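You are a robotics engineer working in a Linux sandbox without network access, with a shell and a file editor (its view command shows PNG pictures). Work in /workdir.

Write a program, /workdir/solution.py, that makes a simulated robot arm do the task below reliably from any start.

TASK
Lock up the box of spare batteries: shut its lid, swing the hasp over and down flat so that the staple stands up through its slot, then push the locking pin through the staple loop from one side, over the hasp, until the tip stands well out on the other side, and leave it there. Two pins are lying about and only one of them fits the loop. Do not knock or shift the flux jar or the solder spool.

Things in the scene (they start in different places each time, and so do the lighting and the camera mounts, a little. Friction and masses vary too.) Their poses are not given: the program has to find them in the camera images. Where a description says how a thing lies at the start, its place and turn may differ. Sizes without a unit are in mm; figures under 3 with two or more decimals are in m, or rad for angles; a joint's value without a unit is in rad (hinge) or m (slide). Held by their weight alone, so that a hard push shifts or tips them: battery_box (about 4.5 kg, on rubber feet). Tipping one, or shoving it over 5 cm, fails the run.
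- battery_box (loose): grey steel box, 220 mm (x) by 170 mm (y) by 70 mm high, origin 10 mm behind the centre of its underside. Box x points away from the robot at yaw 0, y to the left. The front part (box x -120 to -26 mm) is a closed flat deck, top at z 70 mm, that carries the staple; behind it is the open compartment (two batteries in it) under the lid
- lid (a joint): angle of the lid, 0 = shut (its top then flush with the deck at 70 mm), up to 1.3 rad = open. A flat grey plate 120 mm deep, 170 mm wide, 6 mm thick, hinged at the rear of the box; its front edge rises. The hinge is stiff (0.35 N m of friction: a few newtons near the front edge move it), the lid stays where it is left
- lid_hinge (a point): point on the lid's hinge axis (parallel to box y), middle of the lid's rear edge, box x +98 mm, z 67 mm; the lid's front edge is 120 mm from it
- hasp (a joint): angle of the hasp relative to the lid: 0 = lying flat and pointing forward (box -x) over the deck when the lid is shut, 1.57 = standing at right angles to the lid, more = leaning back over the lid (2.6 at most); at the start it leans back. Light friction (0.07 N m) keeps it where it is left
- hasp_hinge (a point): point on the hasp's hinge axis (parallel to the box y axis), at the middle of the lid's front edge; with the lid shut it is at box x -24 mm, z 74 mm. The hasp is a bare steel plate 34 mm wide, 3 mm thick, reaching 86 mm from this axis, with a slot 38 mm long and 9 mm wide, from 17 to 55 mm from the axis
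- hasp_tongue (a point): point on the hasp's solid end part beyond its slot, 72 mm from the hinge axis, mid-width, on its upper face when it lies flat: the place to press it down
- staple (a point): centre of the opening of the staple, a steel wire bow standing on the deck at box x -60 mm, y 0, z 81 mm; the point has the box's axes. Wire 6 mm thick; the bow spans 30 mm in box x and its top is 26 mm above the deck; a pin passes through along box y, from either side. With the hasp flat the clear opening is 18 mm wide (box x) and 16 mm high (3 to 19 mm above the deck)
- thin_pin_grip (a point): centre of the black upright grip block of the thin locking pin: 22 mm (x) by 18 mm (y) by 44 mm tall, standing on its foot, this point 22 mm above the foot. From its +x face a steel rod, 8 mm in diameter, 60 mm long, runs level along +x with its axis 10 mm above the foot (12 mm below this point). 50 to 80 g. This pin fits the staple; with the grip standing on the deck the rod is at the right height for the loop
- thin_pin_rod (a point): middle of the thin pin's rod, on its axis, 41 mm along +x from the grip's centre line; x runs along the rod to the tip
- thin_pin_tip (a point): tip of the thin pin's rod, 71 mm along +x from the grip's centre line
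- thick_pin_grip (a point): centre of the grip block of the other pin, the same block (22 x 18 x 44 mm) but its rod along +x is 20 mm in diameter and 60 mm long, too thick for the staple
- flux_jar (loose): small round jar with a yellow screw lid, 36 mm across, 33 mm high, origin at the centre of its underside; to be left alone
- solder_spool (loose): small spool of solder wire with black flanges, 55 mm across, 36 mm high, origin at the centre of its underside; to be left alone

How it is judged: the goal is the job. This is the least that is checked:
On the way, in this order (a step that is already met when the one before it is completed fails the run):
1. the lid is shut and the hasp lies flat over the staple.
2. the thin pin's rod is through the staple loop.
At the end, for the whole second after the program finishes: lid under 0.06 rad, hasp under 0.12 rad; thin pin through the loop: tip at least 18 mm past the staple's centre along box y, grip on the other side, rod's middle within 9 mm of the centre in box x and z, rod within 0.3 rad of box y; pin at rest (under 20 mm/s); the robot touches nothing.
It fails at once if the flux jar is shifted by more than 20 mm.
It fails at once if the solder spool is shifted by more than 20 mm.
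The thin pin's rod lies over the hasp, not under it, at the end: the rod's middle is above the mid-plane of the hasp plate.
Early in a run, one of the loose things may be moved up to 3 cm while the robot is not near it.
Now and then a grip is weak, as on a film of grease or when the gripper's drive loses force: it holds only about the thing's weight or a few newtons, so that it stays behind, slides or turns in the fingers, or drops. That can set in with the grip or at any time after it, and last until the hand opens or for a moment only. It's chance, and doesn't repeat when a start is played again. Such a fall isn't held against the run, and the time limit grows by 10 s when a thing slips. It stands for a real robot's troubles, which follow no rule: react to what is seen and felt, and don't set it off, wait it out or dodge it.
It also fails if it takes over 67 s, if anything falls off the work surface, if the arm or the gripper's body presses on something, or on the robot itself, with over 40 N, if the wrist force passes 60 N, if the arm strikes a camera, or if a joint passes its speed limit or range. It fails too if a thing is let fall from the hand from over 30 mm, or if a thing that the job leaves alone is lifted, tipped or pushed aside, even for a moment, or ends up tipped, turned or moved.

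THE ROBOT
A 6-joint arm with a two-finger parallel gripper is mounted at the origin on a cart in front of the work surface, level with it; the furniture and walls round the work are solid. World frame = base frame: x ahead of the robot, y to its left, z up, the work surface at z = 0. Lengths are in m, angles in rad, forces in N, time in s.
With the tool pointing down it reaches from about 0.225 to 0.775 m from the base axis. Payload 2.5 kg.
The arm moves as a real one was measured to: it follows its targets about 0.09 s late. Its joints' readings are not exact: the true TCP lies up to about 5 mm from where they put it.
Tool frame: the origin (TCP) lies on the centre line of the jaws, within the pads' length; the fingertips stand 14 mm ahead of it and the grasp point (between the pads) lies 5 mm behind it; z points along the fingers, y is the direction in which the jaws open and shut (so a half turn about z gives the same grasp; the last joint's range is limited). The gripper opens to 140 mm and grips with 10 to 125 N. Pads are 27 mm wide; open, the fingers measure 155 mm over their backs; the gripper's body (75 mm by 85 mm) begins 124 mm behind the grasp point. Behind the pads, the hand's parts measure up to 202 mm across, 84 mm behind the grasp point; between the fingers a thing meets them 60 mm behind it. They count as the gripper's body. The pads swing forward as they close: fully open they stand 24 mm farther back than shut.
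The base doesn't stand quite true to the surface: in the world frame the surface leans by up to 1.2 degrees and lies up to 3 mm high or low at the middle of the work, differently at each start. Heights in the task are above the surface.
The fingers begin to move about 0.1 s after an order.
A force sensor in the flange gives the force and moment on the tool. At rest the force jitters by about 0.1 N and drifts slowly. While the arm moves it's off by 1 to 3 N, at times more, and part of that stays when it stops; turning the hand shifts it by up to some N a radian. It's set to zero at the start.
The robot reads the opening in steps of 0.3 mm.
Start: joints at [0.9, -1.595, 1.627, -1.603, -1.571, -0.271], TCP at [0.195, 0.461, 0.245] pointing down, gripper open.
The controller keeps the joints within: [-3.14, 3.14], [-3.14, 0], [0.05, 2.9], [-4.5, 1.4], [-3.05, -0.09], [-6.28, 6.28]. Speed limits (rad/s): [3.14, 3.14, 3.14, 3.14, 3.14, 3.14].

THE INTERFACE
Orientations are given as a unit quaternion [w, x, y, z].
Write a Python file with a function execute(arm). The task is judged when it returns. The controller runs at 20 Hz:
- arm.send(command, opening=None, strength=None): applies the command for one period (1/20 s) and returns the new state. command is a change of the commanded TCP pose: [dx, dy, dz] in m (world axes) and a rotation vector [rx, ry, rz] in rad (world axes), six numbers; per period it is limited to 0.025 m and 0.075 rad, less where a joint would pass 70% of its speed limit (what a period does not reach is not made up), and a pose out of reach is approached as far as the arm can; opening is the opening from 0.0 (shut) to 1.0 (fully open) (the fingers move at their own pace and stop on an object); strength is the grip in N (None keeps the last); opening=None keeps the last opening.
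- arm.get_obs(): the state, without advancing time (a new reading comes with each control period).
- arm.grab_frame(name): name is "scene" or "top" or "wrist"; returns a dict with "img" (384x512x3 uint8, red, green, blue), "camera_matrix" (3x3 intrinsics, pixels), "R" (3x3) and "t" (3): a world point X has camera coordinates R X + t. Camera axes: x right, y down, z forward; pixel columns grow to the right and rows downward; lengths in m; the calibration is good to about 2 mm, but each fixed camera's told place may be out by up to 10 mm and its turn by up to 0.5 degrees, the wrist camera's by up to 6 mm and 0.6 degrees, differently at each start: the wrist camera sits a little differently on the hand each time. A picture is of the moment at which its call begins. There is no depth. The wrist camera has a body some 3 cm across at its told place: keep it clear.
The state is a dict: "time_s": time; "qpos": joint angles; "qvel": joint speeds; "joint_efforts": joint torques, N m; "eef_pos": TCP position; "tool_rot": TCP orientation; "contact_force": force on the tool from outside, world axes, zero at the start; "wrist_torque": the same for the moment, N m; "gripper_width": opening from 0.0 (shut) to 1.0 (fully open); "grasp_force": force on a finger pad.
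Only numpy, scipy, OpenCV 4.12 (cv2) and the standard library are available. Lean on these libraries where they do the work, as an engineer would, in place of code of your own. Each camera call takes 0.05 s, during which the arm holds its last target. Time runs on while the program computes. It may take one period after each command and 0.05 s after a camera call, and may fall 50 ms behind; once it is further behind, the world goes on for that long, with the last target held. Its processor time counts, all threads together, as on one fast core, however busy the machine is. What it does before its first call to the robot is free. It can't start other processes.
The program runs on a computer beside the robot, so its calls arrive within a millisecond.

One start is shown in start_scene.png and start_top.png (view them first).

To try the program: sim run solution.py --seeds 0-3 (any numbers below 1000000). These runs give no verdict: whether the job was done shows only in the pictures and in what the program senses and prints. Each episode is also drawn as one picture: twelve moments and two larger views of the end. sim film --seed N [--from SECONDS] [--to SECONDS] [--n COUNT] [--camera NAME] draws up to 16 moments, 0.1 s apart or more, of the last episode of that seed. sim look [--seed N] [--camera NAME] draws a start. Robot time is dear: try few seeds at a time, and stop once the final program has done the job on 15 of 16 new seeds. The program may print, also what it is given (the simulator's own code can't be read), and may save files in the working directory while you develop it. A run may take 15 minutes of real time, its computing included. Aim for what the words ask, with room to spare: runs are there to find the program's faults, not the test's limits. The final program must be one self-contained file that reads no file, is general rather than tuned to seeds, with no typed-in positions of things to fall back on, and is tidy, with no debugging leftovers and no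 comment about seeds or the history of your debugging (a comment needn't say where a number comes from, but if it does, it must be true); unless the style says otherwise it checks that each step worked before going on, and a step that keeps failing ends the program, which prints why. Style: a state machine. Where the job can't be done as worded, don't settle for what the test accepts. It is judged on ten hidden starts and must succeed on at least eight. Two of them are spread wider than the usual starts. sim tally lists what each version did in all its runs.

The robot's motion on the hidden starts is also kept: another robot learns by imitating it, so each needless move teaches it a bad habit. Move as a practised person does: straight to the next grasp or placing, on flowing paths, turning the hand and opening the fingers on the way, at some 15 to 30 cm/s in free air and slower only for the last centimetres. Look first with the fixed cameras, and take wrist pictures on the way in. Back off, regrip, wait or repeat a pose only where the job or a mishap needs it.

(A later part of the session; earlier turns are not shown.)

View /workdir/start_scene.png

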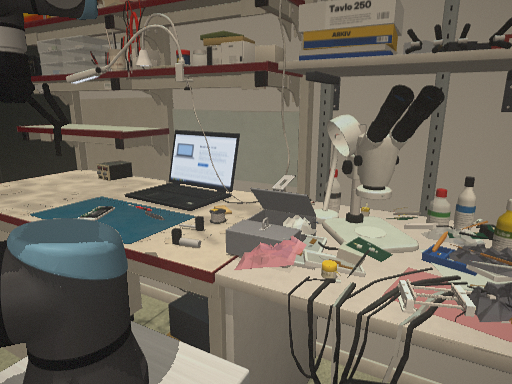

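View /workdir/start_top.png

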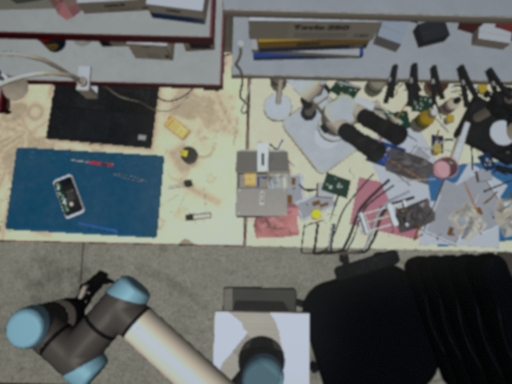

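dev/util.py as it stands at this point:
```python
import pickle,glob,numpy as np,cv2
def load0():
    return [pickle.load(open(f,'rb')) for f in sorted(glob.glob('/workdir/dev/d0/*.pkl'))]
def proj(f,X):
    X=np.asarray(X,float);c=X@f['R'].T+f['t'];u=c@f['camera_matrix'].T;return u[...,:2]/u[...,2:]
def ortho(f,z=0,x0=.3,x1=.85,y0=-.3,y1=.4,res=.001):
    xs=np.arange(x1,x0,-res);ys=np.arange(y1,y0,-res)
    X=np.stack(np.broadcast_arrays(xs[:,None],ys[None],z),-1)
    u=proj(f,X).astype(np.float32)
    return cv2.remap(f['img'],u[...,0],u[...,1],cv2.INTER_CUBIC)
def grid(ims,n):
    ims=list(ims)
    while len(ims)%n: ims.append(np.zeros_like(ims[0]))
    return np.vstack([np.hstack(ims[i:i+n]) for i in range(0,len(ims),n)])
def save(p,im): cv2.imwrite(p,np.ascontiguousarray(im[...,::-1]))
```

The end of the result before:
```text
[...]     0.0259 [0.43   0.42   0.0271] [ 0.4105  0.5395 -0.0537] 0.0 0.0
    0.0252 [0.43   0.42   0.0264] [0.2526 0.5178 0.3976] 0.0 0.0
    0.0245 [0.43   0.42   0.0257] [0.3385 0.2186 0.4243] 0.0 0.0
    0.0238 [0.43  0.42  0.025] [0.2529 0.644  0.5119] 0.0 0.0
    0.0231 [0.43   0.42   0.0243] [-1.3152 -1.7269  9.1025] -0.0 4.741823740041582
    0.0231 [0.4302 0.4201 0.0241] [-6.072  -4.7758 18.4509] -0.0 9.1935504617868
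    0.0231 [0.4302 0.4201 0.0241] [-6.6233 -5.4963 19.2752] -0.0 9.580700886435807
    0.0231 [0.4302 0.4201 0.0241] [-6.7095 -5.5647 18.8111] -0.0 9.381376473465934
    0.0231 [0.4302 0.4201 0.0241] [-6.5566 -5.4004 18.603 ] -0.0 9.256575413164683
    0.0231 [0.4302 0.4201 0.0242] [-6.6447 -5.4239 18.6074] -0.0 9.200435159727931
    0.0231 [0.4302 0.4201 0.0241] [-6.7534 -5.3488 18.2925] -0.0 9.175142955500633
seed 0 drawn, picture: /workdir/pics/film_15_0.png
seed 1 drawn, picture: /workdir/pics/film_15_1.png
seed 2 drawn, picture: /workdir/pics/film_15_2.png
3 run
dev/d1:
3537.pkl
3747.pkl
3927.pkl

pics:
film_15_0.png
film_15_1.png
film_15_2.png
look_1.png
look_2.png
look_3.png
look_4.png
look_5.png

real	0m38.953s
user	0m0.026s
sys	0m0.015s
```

```bash
cd /workdir/dev; python3 -c "
from util import *
for k in ['3747','3927','3537']:
    F,L=pickle.load(open('d1/%s.pkl'%k,'rb'))
    save('p%s.png'%k,grid([f['img'] for f in F[2:]],4))
    print([round(f['cpu'],3) for f in F],[round(f['obs']['time_s'],2) for f in F])
np.set_printoptions(precision=4,suppress=True,linewidth=200)
for p,y,o in L[:56]: print(round(o['time_s'],2),p,o['eef_pos'],o['contact_force'].round(1),round(o['gripper_width'],3))
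from scipy.spatial.transform import Rotation as Ro
for f in F:
  if f['name']=='wrist':
    o=f['obs'];Rt=Ro.from_quat(o['tool_rot'],scalar_first=True).as_matrix();print(Rt.T@(-f['R'].T@f['t']-o['eef_pos']),(f['R']@Rt).ravel())
"
```

View /workdir/dev/p3747.png

View /workdir/dev/p3927.png

```text
[0.006, 0.027, 0.043, 0.063, 0.022, 0.009, 0.015, 0.024, 0.062, 0.029, 0.004, 0.014, 0.007, 0.004, 0.001, 0.007] [0.0, 0.05, 0.1, 1.05, 1.5, 1.95, 2.4, 3.0, 3.05, 3.1, 4.35, 5.05, 5.1, 5.75, 8.2, 8.25]
[0.039, 0.014, 0.021, 0.003, 0.009, 0.006, 0.02, 0.003, 0.01, 0.005, 0.002, 0.003, 0.005, 0.01, 0.001, 0.001] [0.0, 0.05, 0.1, 1.05, 1.5, 1.95, 2.4, 3.0, 3.05, 3.1, 4.35, 5.05, 5.1, 5.75, 8.2, 8.25]
[0.011, 0.001, 0.002, 0.024, 0.014, 0.011, 0.008, 0.003, 0.003, 0.001, 0.01, 0.009, 0.008, 0.007, 0.001, 0.001] [0.0, 0.05, 0.1, 1.05, 1.5, 1.95, 2.4, 3.0, 3.05, 3.1, 4.35, 5.05, 5.1, 5.75, 8.2, 8.25]
0.2 [0.1951 0.4602 0.2452] [0.1947 0.4605 0.2452] [-0.3 -0.  -0.3] 1.0
0.25 [0.1965 0.4589 0.2453] [0.1949 0.4603 0.2452] [-0.1 -0.1  0.1] 1.0
0.3 [0.1987 0.4569 0.2455] [0.1958 0.4595 0.2453] [-0.7  0.6 -0.7] 0.93
0.35 [0.2018 0.4541 0.2457] [0.1975 0.4579 0.2454] [-0.9  0.2 -0.7] 0.84
0.4 [0.2057 0.4506 0.246 ] [0.2    0.4557 0.2455] [-1.   0.6 -0.5] 0.752
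0.45 [0.2103 0.4464 0.2463] [0.2034 0.4527 0.2458] [-0.5  0.5 -0.8] 0.662
0.5 [0.2157 0.4415 0.2466] [0.2075 0.4489 0.2461] [-0.8  0.1 -0.3] 0.572
0.55 [0.2217 0.4361 0.247 ] [0.2123 0.4445 0.2464] [-0.6  1.   0.2] 0.484
0.6 [0.2283 0.4301 0.2475] [0.2179 0.4395 0.2467] [-1.   0.7 -0.5] 0.393
0.65 [0.2356 0.4235 0.248 ] [0.2241 0.4339 0.2472] [-1.4  1.3 -0.1] 0.305
0.7 [0.2434 0.4165 0.2485] [0.231  0.4278 0.2477] [0.3 1.  0.1] 0.215
0.75 [0.2517 0.4089 0.2491] [0.2384 0.4211 0.2482] [-0.1  0.  -0.5] 0.125
0.8 [0.2605 0.401  0.2497] [0.2464 0.4139 0.2487] [-0.9  0.5  1. ] 0.037
0.85 [0.2697 0.3926 0.2503] [0.2549 0.4062 0.2494] [-0.5  0.6  0.1] 0.002
0.9 [0.2794 0.3839 0.251 ] [0.2638 0.3982 0.2499] [-0.2 -0.3  0.1] 0.0
0.95 [0.2893 0.3749 0.2516] [0.2732 0.3897 0.2506] [-0.6  0.7  0.5] 0.0
1.0 [0.2996 0.3656 0.2523] [0.2829 0.3809 0.2512] [-0.5  1.1  0.7] 0.0
1.05 [0.3102 0.356  0.253 ] [0.293  0.3718 0.2519] [-0.2  0.   0.2] 0.0
1.15 [0.321  0.3462 0.2538] [0.3087 0.3576 0.2529] [-1.9  1.1  0.7] 0.0
1.2 [0.3321 0.3362 0.2545] [0.3158 0.3511 0.2534] [-2.5  1.7 -0.3] 0.0
1.25 [0.3432 0.3261 0.2553] [0.3253 0.3425 0.2541] [-0.8  0.5 -0.7] 0.0
1.3 [0.3545 0.3159 0.2561] [0.336  0.3329 0.2549] [-0.4 -0.7 -0.4] 0.0
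1.35 [0.3659 0.3056 0.2568] [0.3472 0.3229 0.2556] [-1.3  0.2 -1.2] 0.0
1.4 [0.3773 0.2953 0.2576] [0.3585 0.3127 0.2563] [ 0.6 -0.6 -1.4] 0.0
1.45 [0.3887 0.285  0.2584] [0.3698 0.3024 0.2571] [-0.   0.6 -1.3] 0.0
1.5 [0.4001 0.2747 0.2591] [0.3812 0.2921 0.2579] [ 0.5 -0.3 -0.9] 0.0
1.6 [0.4114 0.2645 0.2599] [0.3984 0.2764 0.2589] [-1.4  2.5 -0.5] 0.0
1.65 [0.4226 0.2544 0.2607] [0.4058 0.2697 0.2595] [-1.7  1.8 -0.2] 0.0
1.7 [0.4336 0.2444 0.2614] [0.4157 0.2609 0.2603] [-0.6  0.5 -0.8] 0.0
1.75 [0.4444 0.2346 0.2622] [0.4264 0.2512 0.261 ] [-0.2 -0.5 -0.6] 0.0
1.8 [0.455  0.225  0.2629] [0.4372 0.2414 0.2618] [-0.3  0.4 -0.3] 0.0
1.85 [0.4653 0.2157 0.2636] [0.4479 0.2317 0.2625] [ 0.2  0.6 -0.7] 0.0
1.9 [0.4753 0.2067 0.2642] [0.4584 0.2222 0.2632] [-0.5  0.2  1.4] 0.0
1.95 [0.4849 0.198  0.2649] [0.4686 0.213  0.2638] [-1.3  0.6 -0.4] 0.0
2.05 [0.4941 0.1896 0.2655] [0.4834 0.1994 0.2646] [-1.   0.8 -0.3] 0.0
2.1 [0.5029 0.1817 0.2661] [0.4895 0.1939 0.2652] [-0.9  1.6 -0.6] 0.0
2.15 [0.5112 0.1741 0.2667] [0.4974 0.1868 0.2658] [-0.6  0.6 -0.3] 0.0
2.2 [0.519  0.1671 0.2672] [0.5057 0.1793 0.2664] [-0.4  1.3 -0.7] 0.0
2.25 [0.5263 0.1605 0.2677] [0.5137 0.172  0.2669] [-0.9 -0.   0.2] 0.0
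2.3 [0.5329 0.1545 0.2682] [0.5213 0.1651 0.2674] [0.8 0.3 0.1] 0.0
2.35 [0.539  0.149  0.2686] [0.5283 0.1587 0.2678] [ 0.4  0.9 -0. ] 0.0
2.4 [0.5443 0.1442 0.2689] [0.5348 0.1529 0.2683] [-0.3  0.7  0.3] 0.0
2.5 [0.5489 0.14   0.2692] [0.5434 0.145  0.2687] [-0.5  0.9 -0.6] 0.0
2.55 [0.5528 0.1365 0.2695] [0.5465 0.1422 0.269 ] [-1.   0.9  0.1] 0.0
2.6 [0.5559 0.1337 0.2697] [0.5502 0.1389 0.2693] [0.2 0.3 0.4] 0.0
2.65 [0.5581 0.1317 0.2699] [0.5536 0.1358 0.2696] [ 0.4  0.6 -0.3] 0.0
2.7 [0.5595 0.1304 0.27  ] [0.5564 0.1333 0.2697] [ 0.2 -0.1  0.3] 0.0
2.75 [0.56 0.13 0.27] [0.5583 0.1315 0.2699] [ 0.8  0.9 -0.4] 0.0
2.8 [0.56 0.13 0.27] [0.5594 0.1305 0.2699] [ 0.2  0.5 -0.3] 0.0
2.85 [0.56 0.13 0.27] [0.5599 0.1301 0.2699] [-0.2  0.7 -0.2] 0.0
2.9 [0.56 0.13 0.27] [0.56   0.13   0.2699] [-0.3  0.8 -0.4] 0.0
2.95 [0.56 0.13 0.27] [0.56 0.13 0.27] [-0.3  0.6 -0.2] 0.0
3.0 [0.56 0.13 0.27] [0.56 0.13 0.27] [-0.1  0.8 -0.2] 0.0
3.2 [0.5598 0.1303 0.2697] [0.56 0.13 0.27] [-0.2  0.6 -0.2] 0.0
3.25 [0.5593 0.1312 0.2687] [0.5599 0.1302 0.2698] [0.1 0.1 0.1] 0.0
3.3 [0.5585 0.1327 0.267 ] [0.5596 0.1308 0.2691] [ 0.5 -0.3  0.6] 0.072
[ 0.0786 -0.0062 -0.2104] [-0.0003  1.      0.0002 -0.9724 -0.0002 -0.2335 -0.2335 -0.0003  0.9724]
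[ 0.0786 -0.0062 -0.2104] [-0.0003  1.      0.0002 -0.9724 -0.0002 -0.2335 -0.2335 -0.0003  0.9724]
[ 0.0786 -0.0062 -0.2104] [-0.0003  1.      0.0002 -0.9724 -0.0002 -0.2335 -0.2335 -0.0003  0.9724]
[ 0.0786 -0.0062 -0.2104] [-0.0003  1.      0.0002 -0.9724 -0.0002 -0.2335 -0.2335 -0.0003  0.9724]
[ 0.0786 -0.0062 -0.2104] [-0.0003  1.      0.0002 -0.9724 -0.0002 -0.2335 -0.2335 -0.0003  0.9724]
[ 0.0786 -0.0062 -0.2104] [-0.0003  1.      0.0002 -0.9724 -0.0002 -0.2335 -0.2335 -0.0003  0.9724]
[ 0.0786 -0.0062 -0.2104] [-0.0003  1.      0.0002 -0.9724 -0.0002 -0.2335 -0.2335 -0.0003  0.9724]
[ 0.0786 -0.0062 -0.2104] [-0.0003  1.      0.0002 -0.9724 -0.0002 -0.2335 -0.2335 -0.0003  0.9724]
[ 0.0786 -0.0062 -0.2104] [-0.0003  1.      0.0002 -0.9724 -0.0002 -0.2335 -0.2335 -0.0003  0.9724]
[ 0.0786 -0.0062 -0.2104] [-0.0003  1.      0.0002 -0.9724 -0.0002 -0.2335 -0.2335 -0.0003  0.9724]
```

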